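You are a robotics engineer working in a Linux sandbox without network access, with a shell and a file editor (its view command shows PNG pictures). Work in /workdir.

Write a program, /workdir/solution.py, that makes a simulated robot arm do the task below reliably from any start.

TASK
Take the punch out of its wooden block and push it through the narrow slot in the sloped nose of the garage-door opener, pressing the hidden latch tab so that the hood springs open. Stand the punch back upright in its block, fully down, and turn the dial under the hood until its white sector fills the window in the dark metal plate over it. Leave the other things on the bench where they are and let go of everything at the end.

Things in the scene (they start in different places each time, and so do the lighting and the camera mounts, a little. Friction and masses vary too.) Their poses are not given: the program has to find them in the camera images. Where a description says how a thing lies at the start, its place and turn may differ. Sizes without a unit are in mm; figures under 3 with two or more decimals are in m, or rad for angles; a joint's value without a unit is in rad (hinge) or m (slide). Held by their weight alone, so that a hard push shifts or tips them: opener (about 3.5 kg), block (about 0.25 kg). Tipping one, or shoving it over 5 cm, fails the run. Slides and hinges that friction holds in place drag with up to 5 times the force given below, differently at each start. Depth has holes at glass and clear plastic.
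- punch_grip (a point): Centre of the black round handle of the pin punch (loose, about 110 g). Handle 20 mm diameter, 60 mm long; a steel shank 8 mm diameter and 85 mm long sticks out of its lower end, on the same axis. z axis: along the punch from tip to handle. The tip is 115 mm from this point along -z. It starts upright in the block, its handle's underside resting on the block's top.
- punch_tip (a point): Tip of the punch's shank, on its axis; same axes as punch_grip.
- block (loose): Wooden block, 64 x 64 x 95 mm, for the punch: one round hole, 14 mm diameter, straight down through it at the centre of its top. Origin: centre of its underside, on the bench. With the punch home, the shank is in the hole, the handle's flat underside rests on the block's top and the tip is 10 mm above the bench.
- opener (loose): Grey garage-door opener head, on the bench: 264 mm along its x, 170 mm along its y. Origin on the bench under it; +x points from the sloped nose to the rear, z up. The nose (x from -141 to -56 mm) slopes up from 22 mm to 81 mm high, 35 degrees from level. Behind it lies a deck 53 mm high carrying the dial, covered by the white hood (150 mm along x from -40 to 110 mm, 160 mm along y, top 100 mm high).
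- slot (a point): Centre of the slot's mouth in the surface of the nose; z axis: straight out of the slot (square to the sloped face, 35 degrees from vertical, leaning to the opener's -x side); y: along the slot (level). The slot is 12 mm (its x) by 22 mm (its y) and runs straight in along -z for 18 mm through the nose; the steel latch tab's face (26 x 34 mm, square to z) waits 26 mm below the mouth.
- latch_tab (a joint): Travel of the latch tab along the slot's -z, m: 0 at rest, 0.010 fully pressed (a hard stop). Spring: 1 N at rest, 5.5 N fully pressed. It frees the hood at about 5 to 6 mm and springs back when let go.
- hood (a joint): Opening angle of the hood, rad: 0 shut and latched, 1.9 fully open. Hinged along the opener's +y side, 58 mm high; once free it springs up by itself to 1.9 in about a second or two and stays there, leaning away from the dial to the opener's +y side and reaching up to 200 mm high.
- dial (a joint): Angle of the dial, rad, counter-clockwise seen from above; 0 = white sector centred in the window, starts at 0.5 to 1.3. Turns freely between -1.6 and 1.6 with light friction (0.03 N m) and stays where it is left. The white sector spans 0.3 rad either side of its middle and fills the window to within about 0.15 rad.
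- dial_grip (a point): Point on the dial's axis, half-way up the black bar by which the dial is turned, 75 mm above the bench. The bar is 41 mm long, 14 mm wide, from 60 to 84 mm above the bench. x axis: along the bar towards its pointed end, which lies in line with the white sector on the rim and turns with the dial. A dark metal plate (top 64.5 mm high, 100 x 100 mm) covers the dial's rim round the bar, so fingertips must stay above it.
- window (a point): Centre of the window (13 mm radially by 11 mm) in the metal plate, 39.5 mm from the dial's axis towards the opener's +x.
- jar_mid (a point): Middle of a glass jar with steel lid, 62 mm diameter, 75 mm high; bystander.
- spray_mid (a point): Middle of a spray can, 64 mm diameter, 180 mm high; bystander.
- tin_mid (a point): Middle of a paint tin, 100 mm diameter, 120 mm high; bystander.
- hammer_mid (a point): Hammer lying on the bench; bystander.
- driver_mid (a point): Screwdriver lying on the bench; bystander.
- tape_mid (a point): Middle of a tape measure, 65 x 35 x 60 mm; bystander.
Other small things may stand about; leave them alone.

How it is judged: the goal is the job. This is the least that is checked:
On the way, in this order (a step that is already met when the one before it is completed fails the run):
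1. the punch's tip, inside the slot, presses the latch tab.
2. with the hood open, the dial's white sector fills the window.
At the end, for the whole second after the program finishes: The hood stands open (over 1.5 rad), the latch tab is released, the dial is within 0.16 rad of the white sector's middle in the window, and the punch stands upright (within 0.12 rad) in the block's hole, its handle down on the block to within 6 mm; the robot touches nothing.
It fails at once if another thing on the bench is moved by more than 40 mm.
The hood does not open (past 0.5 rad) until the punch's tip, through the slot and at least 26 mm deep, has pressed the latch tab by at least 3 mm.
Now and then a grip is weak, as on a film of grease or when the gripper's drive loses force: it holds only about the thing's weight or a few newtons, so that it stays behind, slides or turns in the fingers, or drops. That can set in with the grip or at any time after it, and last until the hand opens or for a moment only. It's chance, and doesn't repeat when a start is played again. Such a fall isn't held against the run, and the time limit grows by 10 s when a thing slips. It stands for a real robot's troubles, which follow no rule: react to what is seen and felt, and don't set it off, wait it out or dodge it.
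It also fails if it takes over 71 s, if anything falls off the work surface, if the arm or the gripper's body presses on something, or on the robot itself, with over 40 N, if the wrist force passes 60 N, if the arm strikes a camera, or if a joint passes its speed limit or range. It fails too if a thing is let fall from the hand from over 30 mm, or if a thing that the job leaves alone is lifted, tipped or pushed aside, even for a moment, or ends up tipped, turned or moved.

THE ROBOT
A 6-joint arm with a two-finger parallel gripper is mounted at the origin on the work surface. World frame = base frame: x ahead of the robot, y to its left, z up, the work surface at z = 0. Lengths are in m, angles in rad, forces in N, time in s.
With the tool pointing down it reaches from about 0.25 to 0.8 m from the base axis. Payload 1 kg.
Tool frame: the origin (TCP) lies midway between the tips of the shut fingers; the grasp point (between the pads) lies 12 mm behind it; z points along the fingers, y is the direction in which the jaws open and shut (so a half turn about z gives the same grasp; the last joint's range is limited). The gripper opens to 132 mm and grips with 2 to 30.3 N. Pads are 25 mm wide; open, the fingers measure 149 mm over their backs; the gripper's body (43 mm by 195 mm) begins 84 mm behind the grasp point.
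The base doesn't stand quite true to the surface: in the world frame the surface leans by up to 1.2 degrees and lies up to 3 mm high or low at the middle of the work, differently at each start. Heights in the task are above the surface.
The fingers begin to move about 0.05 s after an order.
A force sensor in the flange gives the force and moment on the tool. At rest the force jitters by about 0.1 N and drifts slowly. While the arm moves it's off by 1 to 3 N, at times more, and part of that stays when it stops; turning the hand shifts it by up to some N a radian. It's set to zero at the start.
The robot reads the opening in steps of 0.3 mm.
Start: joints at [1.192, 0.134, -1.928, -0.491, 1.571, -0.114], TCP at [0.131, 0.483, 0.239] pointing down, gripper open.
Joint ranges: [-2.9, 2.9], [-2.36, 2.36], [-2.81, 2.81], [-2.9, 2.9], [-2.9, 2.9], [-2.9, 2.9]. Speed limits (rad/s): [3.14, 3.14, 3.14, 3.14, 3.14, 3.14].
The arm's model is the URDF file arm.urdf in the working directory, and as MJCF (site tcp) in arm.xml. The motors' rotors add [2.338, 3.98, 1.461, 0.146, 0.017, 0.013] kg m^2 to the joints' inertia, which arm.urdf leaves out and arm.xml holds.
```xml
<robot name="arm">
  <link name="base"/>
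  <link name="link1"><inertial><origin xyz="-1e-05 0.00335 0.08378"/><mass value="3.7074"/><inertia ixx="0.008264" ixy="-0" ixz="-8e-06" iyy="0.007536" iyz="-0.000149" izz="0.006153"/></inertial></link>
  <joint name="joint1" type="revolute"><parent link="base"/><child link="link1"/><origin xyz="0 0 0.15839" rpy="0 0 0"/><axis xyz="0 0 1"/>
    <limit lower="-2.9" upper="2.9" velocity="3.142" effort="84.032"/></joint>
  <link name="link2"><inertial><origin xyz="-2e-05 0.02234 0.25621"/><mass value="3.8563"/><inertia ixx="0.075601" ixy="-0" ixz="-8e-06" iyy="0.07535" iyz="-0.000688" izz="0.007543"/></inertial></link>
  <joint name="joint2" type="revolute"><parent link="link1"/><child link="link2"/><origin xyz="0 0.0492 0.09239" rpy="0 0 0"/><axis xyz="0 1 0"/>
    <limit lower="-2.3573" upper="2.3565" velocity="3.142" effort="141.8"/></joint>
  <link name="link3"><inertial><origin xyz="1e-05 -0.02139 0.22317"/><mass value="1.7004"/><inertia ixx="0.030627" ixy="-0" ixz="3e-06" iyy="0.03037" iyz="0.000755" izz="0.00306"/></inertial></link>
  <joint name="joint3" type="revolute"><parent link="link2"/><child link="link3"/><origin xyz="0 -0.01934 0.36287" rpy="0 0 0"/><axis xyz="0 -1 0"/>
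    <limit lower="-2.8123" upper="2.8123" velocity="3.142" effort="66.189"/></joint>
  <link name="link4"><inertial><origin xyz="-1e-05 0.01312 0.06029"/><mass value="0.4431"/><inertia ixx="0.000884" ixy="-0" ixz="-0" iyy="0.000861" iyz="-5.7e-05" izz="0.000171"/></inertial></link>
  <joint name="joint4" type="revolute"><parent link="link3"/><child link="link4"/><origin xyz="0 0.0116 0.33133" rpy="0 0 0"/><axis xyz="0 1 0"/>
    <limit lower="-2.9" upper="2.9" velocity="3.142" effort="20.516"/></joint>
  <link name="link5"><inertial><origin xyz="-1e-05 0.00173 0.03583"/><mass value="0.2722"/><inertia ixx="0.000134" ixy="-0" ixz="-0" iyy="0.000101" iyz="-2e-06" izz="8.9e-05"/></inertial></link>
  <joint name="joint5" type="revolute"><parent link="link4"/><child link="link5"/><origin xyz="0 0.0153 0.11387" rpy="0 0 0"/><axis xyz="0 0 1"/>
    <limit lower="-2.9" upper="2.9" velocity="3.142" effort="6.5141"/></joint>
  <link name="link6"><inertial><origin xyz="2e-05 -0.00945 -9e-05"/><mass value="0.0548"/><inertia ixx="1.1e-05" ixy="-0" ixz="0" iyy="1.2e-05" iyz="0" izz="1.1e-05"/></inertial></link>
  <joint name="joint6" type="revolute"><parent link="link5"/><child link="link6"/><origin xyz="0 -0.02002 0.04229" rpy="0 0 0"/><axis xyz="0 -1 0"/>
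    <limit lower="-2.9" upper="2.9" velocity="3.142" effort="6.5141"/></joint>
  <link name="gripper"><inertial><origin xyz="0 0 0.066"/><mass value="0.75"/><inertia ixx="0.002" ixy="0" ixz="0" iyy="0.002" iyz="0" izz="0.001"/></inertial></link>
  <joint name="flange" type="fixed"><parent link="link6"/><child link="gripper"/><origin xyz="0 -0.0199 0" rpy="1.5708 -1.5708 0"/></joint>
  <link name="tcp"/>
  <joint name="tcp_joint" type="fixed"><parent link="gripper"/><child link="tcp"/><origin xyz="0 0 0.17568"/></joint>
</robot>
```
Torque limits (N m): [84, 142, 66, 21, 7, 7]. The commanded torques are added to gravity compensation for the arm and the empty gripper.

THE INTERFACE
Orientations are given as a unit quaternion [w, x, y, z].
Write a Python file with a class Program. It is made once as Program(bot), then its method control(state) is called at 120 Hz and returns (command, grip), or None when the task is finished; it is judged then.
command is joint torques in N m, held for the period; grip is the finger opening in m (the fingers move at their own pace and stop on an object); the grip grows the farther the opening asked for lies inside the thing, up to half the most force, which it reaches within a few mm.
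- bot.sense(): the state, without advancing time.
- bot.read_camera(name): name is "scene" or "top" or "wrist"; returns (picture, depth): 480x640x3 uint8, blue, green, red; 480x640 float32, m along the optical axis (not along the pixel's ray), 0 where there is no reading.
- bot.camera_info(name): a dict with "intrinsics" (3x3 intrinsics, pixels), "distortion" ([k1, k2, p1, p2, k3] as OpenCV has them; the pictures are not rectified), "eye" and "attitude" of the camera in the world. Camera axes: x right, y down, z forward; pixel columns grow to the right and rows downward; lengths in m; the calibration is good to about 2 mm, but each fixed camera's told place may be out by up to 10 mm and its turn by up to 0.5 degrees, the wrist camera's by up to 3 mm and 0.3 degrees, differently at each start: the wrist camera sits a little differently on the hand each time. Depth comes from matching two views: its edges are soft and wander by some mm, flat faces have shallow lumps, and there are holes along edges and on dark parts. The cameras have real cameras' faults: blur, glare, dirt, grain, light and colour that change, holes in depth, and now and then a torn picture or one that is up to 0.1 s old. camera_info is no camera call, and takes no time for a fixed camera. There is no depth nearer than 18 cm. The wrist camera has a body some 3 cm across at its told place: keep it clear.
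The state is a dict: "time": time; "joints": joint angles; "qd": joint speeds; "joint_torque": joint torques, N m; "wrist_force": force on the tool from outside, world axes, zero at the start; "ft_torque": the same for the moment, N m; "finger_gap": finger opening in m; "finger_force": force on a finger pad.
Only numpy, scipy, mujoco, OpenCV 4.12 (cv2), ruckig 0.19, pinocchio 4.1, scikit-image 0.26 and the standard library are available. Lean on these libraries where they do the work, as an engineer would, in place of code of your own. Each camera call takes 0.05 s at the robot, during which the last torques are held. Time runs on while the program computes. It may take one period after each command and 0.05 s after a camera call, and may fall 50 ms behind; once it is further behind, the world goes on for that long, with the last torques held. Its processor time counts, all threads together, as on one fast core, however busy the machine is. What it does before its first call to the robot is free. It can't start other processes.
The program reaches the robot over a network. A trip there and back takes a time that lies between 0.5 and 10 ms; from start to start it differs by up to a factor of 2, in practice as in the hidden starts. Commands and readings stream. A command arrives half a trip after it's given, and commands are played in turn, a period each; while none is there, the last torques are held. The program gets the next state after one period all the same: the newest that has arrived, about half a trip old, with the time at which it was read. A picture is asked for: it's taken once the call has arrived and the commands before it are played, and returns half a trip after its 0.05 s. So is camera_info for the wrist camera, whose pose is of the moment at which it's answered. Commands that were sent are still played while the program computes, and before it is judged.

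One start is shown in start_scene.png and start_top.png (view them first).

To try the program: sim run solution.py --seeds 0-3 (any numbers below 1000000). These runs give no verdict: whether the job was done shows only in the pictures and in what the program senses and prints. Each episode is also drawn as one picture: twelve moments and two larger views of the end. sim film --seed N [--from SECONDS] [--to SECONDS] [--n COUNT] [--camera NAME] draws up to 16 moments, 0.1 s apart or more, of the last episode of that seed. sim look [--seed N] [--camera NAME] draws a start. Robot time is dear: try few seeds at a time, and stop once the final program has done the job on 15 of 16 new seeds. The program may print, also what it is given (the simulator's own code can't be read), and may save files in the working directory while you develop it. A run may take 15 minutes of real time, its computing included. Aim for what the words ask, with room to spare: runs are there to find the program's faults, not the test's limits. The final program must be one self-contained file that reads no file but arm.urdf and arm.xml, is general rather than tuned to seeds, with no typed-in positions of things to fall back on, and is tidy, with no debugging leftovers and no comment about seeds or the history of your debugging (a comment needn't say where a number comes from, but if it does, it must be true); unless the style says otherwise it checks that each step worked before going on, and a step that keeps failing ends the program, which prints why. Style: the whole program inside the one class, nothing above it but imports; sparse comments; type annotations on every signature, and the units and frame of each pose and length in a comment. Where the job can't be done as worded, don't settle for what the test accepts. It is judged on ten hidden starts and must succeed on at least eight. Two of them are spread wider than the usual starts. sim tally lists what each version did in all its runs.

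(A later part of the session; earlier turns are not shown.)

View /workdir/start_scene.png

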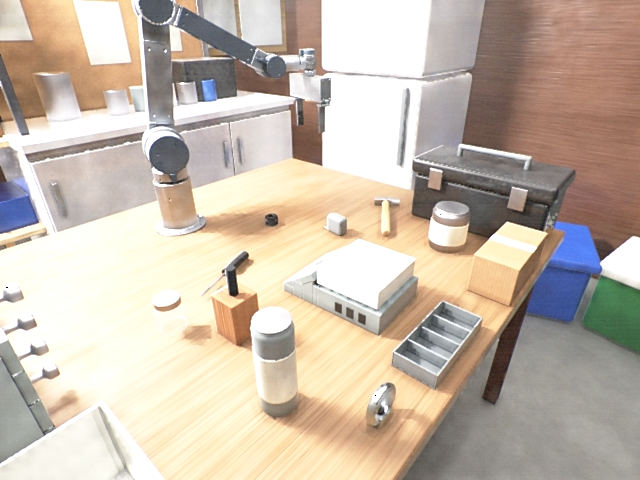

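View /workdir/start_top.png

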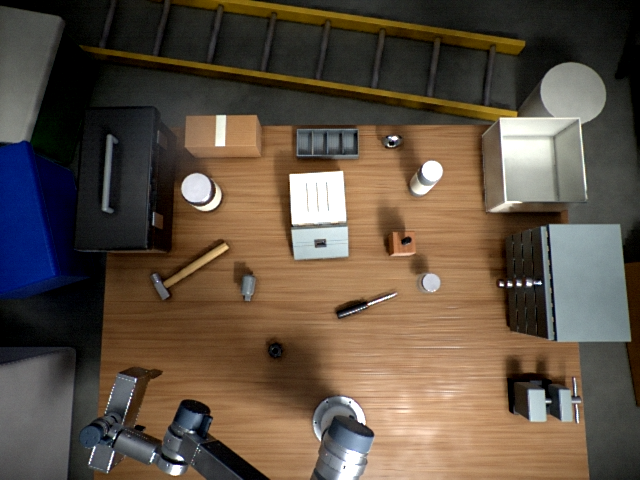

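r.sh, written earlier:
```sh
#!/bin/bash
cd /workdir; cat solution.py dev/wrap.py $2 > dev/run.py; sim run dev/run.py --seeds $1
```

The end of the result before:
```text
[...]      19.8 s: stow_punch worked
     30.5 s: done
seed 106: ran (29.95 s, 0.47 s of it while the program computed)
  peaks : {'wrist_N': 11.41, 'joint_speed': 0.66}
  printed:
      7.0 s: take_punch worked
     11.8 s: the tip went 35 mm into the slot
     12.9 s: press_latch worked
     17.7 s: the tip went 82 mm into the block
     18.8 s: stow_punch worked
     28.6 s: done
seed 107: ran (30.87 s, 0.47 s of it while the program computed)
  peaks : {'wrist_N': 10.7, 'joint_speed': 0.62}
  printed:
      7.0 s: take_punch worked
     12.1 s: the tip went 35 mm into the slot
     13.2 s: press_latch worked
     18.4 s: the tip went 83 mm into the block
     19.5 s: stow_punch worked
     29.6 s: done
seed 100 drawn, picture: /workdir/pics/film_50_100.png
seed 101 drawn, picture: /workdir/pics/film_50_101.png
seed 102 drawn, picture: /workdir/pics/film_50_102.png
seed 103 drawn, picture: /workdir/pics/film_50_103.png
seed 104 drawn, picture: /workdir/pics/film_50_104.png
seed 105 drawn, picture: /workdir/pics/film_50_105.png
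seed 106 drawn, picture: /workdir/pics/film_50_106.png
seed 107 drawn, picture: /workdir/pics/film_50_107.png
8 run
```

```bash
cd /workdir; sim run solution.py --seeds 108-115 | sed 's/(forces smoothed.*limit)//' | tee dev/final2.txt
python - <<'E'
import cv2,glob,numpy as np
for name,rng in (('m.png',range(100,108)),('m2.png',range(108,116))):
    t=[]
    for s in rng:
        im=cv2.imread(glob.glob(f'pics/film_*_{s}.png')[0])
        a=im[0:225,0:300];b=im[450:675,900:1200];w=cv2.resize(im[675:,:600],(450,338))
        t.append(np.hstack([cv2.resize(a,(450,338)),cv2.resize(b,(450,338)),w]))
    cv2.imwrite(name,np.vstack([np.hstack(t[i:i+2]) for i in range(0,8,2)]))
E
(cat dev/f_drop.py; echo "FAULTS={40645:('stow_punch',0.9,.3,.023),38382:('press_latch',0.9,.25,.023)}") > dev/f.py; dev/r.sh 6,9 dev/f.py | grep -v "see_"
```

View /workdir/m.png

View /workdir/m2.png

```text
seed 108: ran (33.1 s, 0.5 s of it while the program computed)
  peaks : {'wrist_N': 11.08, 'joint_speed': 0.67}
  printed:
      7.3 s: take_punch worked
     12.8 s: the tip went 34 mm into the slot
     13.9 s: press_latch worked
     19.7 s: the tip went 84 mm into the block
     20.7 s: stow_punch worked
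     31.8 s: done
seed 109: ran (31.74 s, 0.49 s of it while the program computed)
  peaks : {'wrist_N': 10.55, 'joint_speed': 0.56}
  printed:
      6.7 s: take_punch worked
     11.8 s: the tip went 35 mm into the slot
     13.0 s: press_latch worked
     18.1 s: the tip went 84 mm into the block
     19.2 s: stow_punch worked
     30.4 s: done
seed 110: ran (30.53 s, 0.52 s of it while the program computed)
  peaks : {'wrist_N': 13.56, 'joint_speed': 0.58}
  printed:
      6.9 s: take_punch worked
     11.7 s: the tip went 35 mm into the slot
     12.8 s: press_latch worked
     17.7 s: the tip went 82 mm into the block
     18.8 s: stow_punch worked
     29.2 s: done
seed 111: ran (30.21 s, 0.46 s of it while the program computed)
  peaks : {'wrist_N': 12.27, 'joint_speed': 0.62}
  printed:
      6.8 s: take_punch worked
     11.7 s: the tip went 34 mm into the slot
     12.8 s: press_latch worked
     17.8 s: the tip went 83 mm into the block
     18.9 s: stow_punch worked
     28.9 s: done
seed 112: ran (31.68 s, 0.47 s of it while the program computed)
  peaks : {'wrist_N': 9.43, 'joint_speed': 0.6}
  printed:
      6.7 s: take_punch worked
     12.0 s: the tip went 35 mm into the slot
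     13.1 s: press_latch worked
     18.4 s: the tip went 83 mm into the block
     19.5 s: stow_punch worked
     30.4 s: done
seed 113: ran (33.84 s, 0.48 s of it while the program computed)
  peaks : {'wrist_N': 10.65, 'joint_speed': 0.7}
  printed:
      7.8 s: take_punch worked
     13.1 s: the tip went 35 mm into the slot
     14.2 s: press_latch worked
     19.6 s: the tip went 84 mm into the block
     20.7 s: stow_punch worked
     32.5 s: done
seed 114: ran (30.62 s, 0.47 s of it while the program computed)
  peaks : {'wrist_N': 8.46, 'joint_speed': 0.68}
  printed:
      7.0 s: take_punch worked
     11.6 s: the tip went 37 mm into the slot
     12.7 s: press_latch worked
     17.5 s: the tip went 84 mm into the block
     18.6 s: stow_punch worked
     29.3 s: done
seed 115: ran (30.92 s, 0.47 s of it while the program computed)
  peaks : {'wrist_N': 10.42, 'joint_speed': 0.7}
  printed:
      7.2 s: take_punch worked
     12.2 s: the tip went 35 mm into the slot
     13.3 s: press_latch worked
     18.6 s: the tip went 84 mm into the block
     19.7 s: stow_punch worked
     29.6 s: done
seed 108 drawn, picture: /workdir/pics/film_58_108.png
seed 109 drawn, picture: /workdir/pics/film_58_109.png
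seed 110 drawn, picture: /workdir/pics/film_58_110.png
seed 111 drawn, picture: /workdir/pics/film_58_111.png
seed 112 drawn, picture: /workdir/pics/film_58_112.png
seed 113 drawn, picture: /workdir/pics/film_58_113.png
seed 114 drawn, picture: /workdir/pics/film_58_114.png
seed 115 drawn, picture: /workdir/pics/film_58_115.png
8 run
seed 6: ran (67.76 s, 1.72 s of it while the program computed)
  peaks (forces smoothed over 0.04 s; joint_speed as a share of its limit): {'wrist_N': 9.86, 'joint_speed': 0.7}
  printed:
    TAG 38382
      6.7 s: take_punch worked
    FAULT press_latch 0.9 0.25 0.023 7.6333
      9.0 s: the punch has slipped out of the fingers
      9.0 s: press_latch failed
        plan_pickup ((([ 146. , -105.5,   14.8]), 0.028), None)
     21.7 s: retrieve_punch worked
     25.5 s: lay_punch worked
        plan_pickup ((([ 238.1, -179. ,   14.9]), 0.04), None)
     32.7 s: retrieve_punch worked
     38.3 s: the tip went 86 mm into the block
     39.4 s: stow_punch worked
     43.6 s: take_punch worked
     49.2 s: the tip went 37 mm into the slot
     50.3 s: press_latch worked
     55.3 s: the tip went 83 mm into the block
     56.4 s: stow_punch worked
     66.4 s: done
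seed 9: ran (45.29 s, 0.78 s of it while the program computed)
  peaks (forces smoothed over 0.04 s; joint_speed as a share of its limit): {'wrist_N': 10.99, 'joint_speed': 0.7}
  printed:
    TAG 40645
      6.9 s: take_punch worked
     11.9 s: the tip went 35 mm into the slot
     13.0 s: press_latch worked
    FAULT stow_punch 0.9 0.3 0.023 13.8833
     15.4 s: the punch has slipped out of the fingers
     15.4 s: stow_punch failed
        plan_pickup ((([ 469.9, -204.8,   10.6]), 0.04), None)
     23.7 s: retrieve_punch worked
     29.3 s: the tip went 86 mm into the block
     30.4 s: stow_punch worked
     43.9 s: done
seed 6 drawn, picture: /workdir/pics/film_60_6.png
seed 9 drawn, picture: /workdir/pics/film_60_9.png
2 run
```

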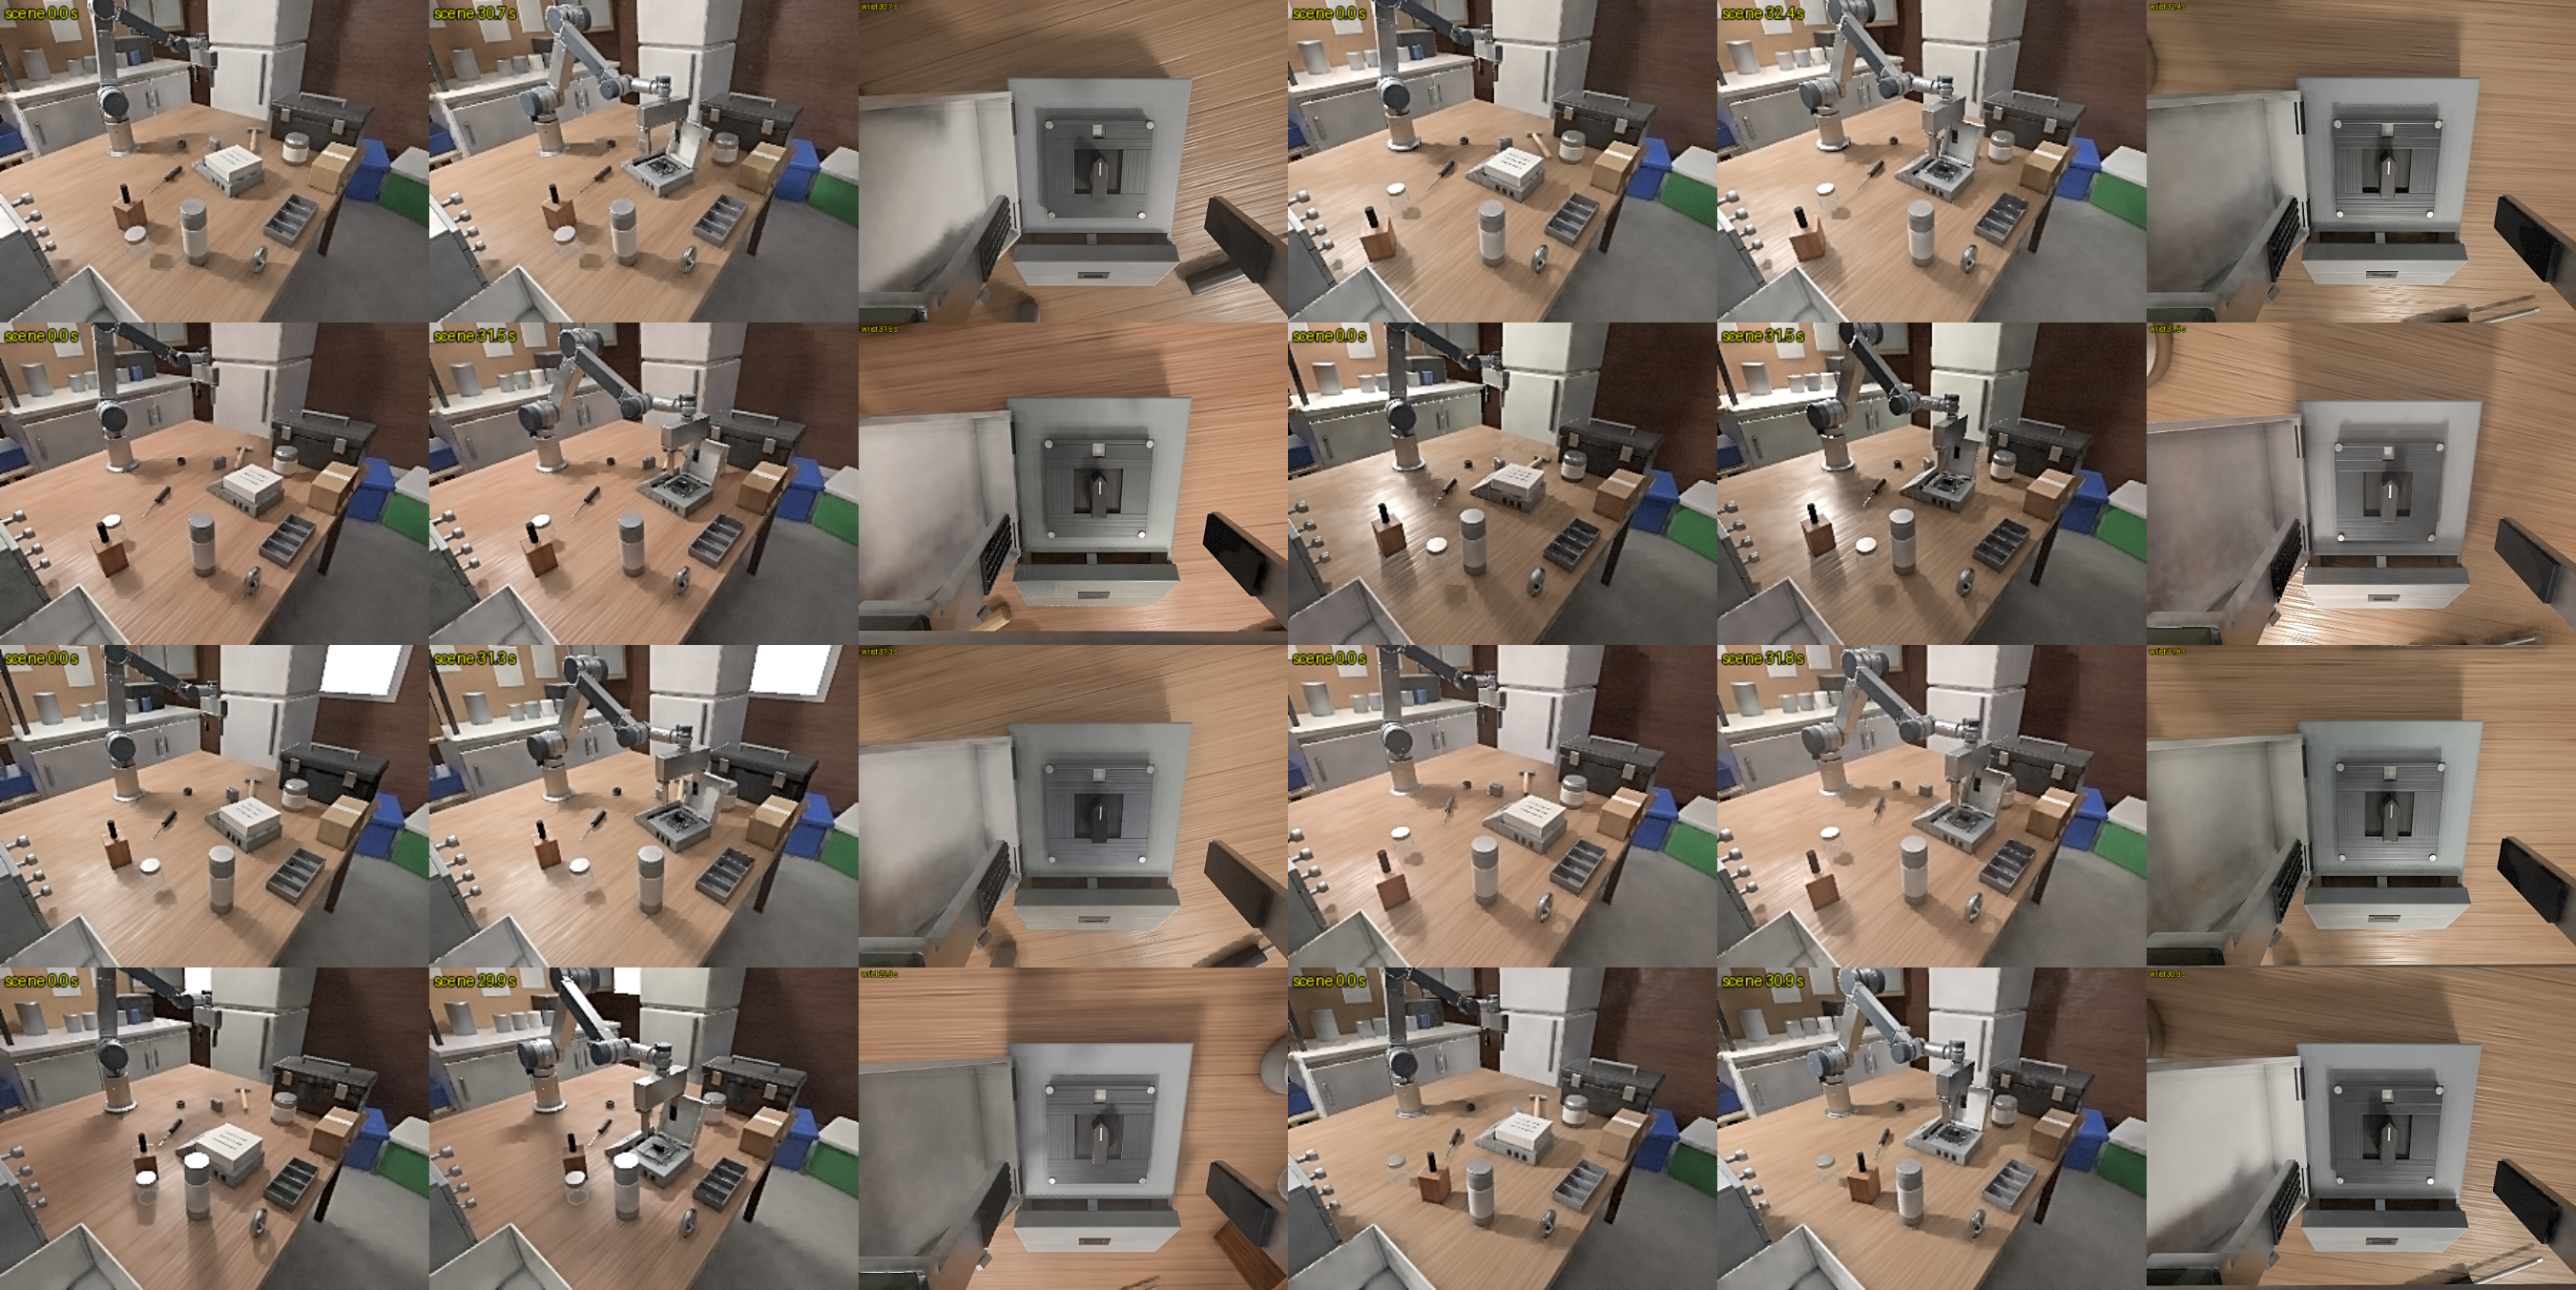

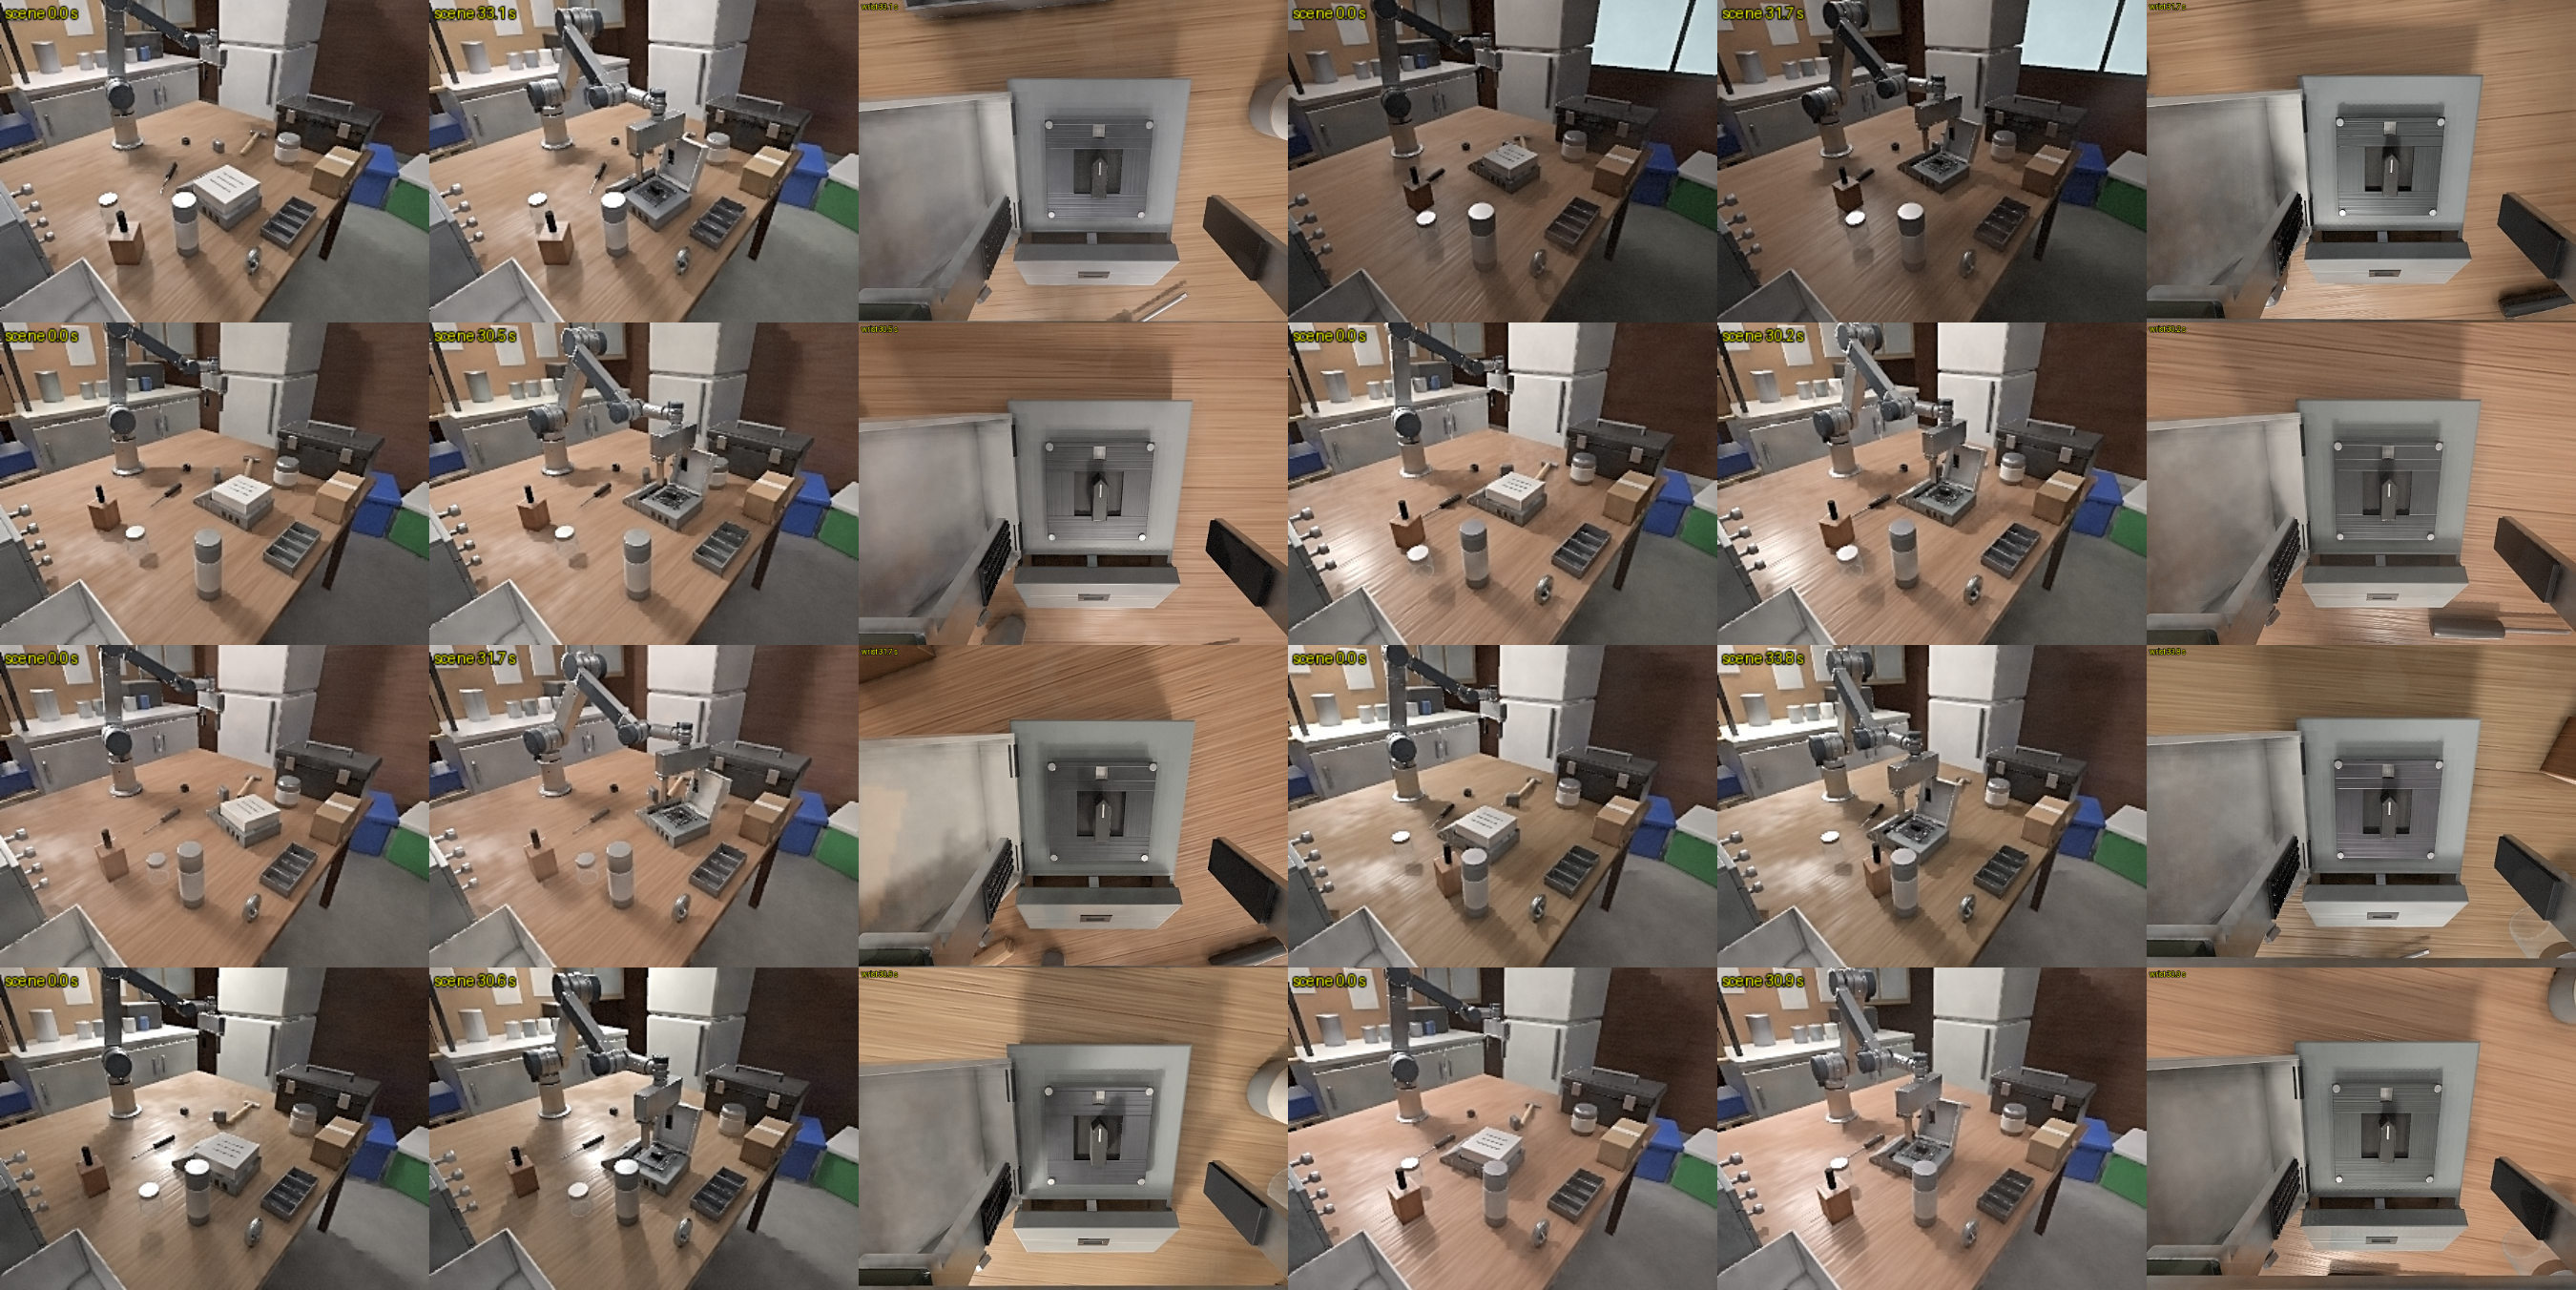

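```bash
cd /workdir; md5sum solution.py; grep -ci "dbg\|seed\|pickle" solution.py; wc -l solution.py; sim tally | tail -25; rm -rf dev/data m.png m2.png
```

```text
242456b22f1e00ae295fdaeb80b01a16  solution.py
0
1043 solution.py
versions 1-2: 2 runs
version 3, dev/run.py: 1 runs, on seeds 2; peak wrist force 3 N, highest fall 0 mm, largest shift of a thing to be left alone 0 mm
version 4, dev/run.py: 2 runs, on seeds 1-2; peak wrist force 15 N, highest fall 0 mm, largest shift of a thing to be left alone 0 mm
version 5, dev/run.py: 3 runs, on seeds 3-5; peak wrist force 15 N, highest fall 0 mm, largest shift of a thing to be left alone 0 mm
version 6, dev/run.py: 3 runs, on seeds 3-5; peak wrist force 14 N, highest fall 0 mm, largest shift of a thing to be left alone 0 mm
version 7, dev/run.py: 8 runs, on seeds 6-13; peak wrist force 12 N, highest fall 0 mm, largest shift of a thing to be left alone 0 mm
version 8, dev/run.py: 2 runs, on seeds 6-7; peak wrist force 11 N, highest fall 46 mm, largest shift of a thing to be left alone 2 mm
version 9, dev/run.py: 6 runs, on seeds 8-13; peak wrist force 13 N, highest fall 230 mm, largest shift of a thing to be left alone 3 mm
version 10, dev/run.py: 6 runs, on seeds 8-13; peak wrist force 17 N, highest fall 258 mm, largest shift of a thing to be left alone 20 mm
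version 11, dev/run.py: 6 runs, on seeds 8-13; peak wrist force 11 N, highest fall 162 mm, largest shift of a thing to be left alone 23 mm
version 12, dev/run.py: 3 runs, on seeds 8,11,13; peak wrist force 12 N, highest fall 155 mm, largest shift of a thing to be left alone 18 mm
version 13, solution.py as it stands: 16 runs, on seeds 100-115; peak wrist force 18 N, highest fall 0 mm, largest shift of a thing to be left alone 0 mm
version 14, dev/run.py: 2 runs, on seeds 6,9; peak wrist force 11 N, highest fall 114 mm, largest shift of a thing to be left alone 136 mm
```

```bash
cd /workdir; sim film --seed 6 --from 7.5 --to 10.5 --n 12 --camera top; sim film --seed 6 --from 12 --to 34 --n 16 --camera top
```

View /workdir/pics/film_60_6.png

View /workdir/pics/film_60_9.png

```text
picture: /workdir/pics/part_5_6.png
picture: /workdir/pics/part_6_6.png
```

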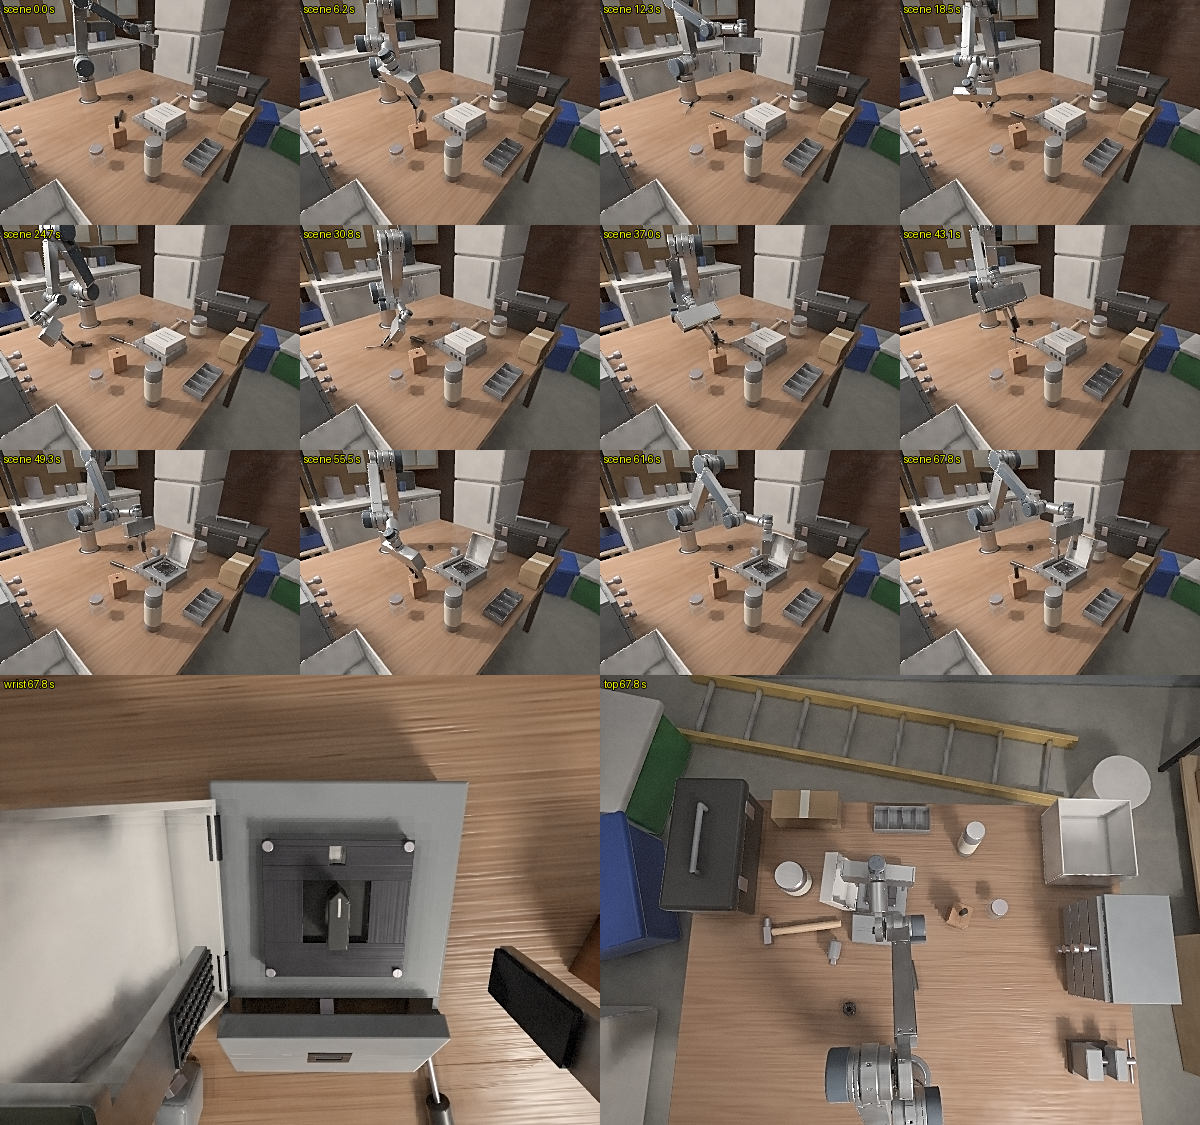

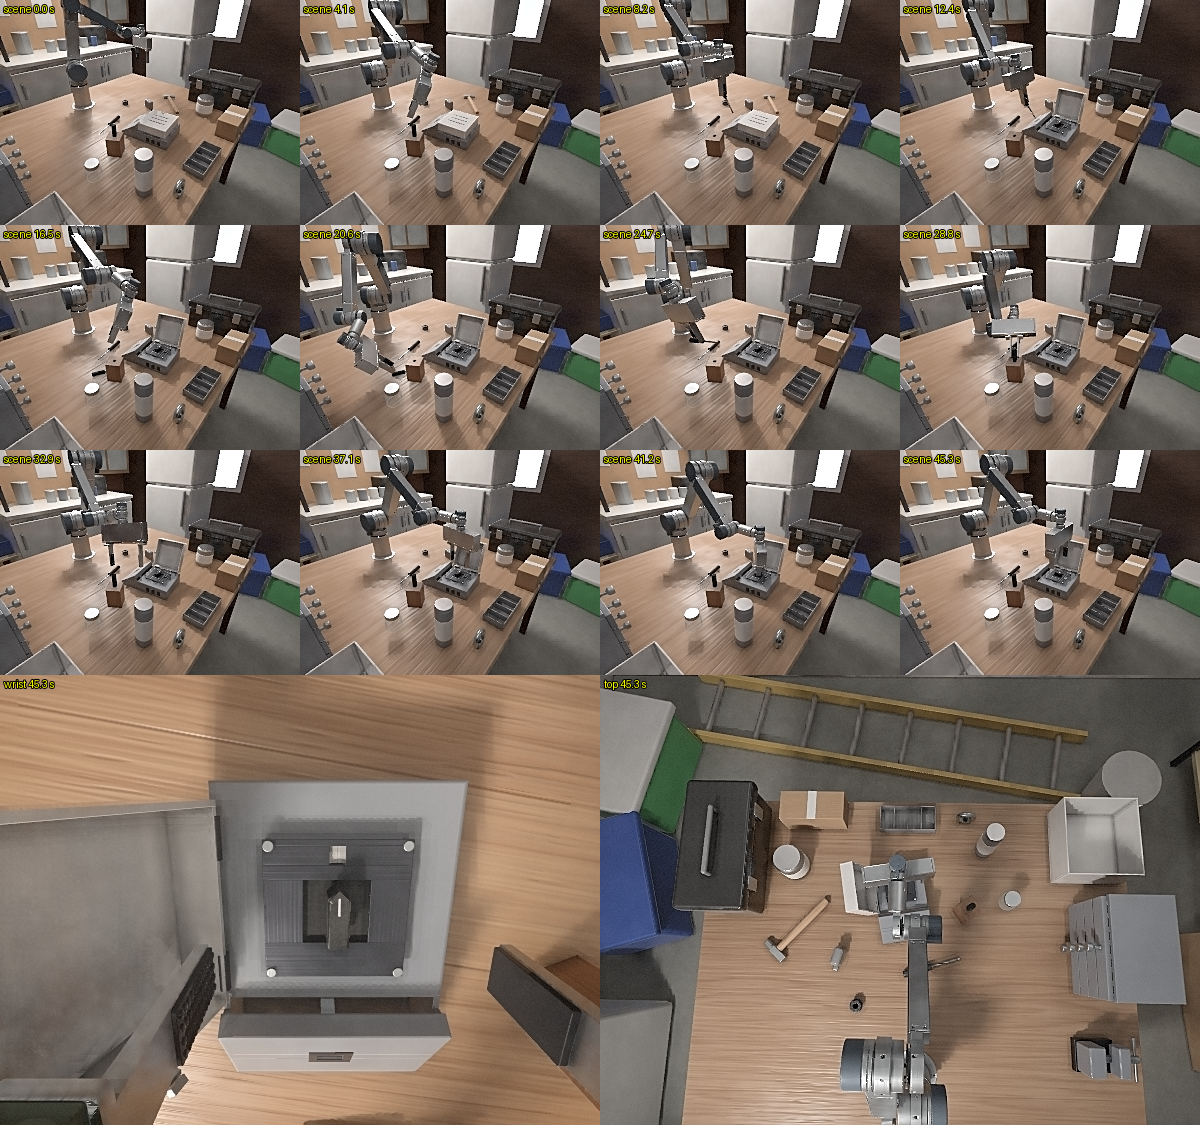

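View /workdir/pics/part_5_6.png

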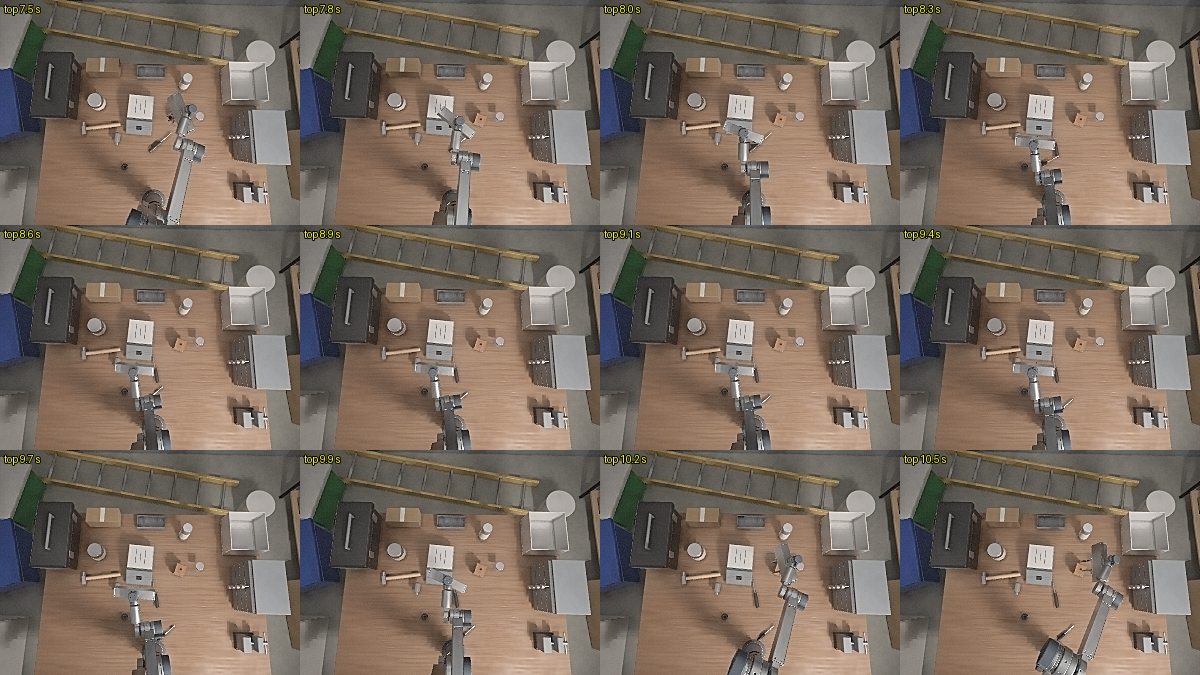

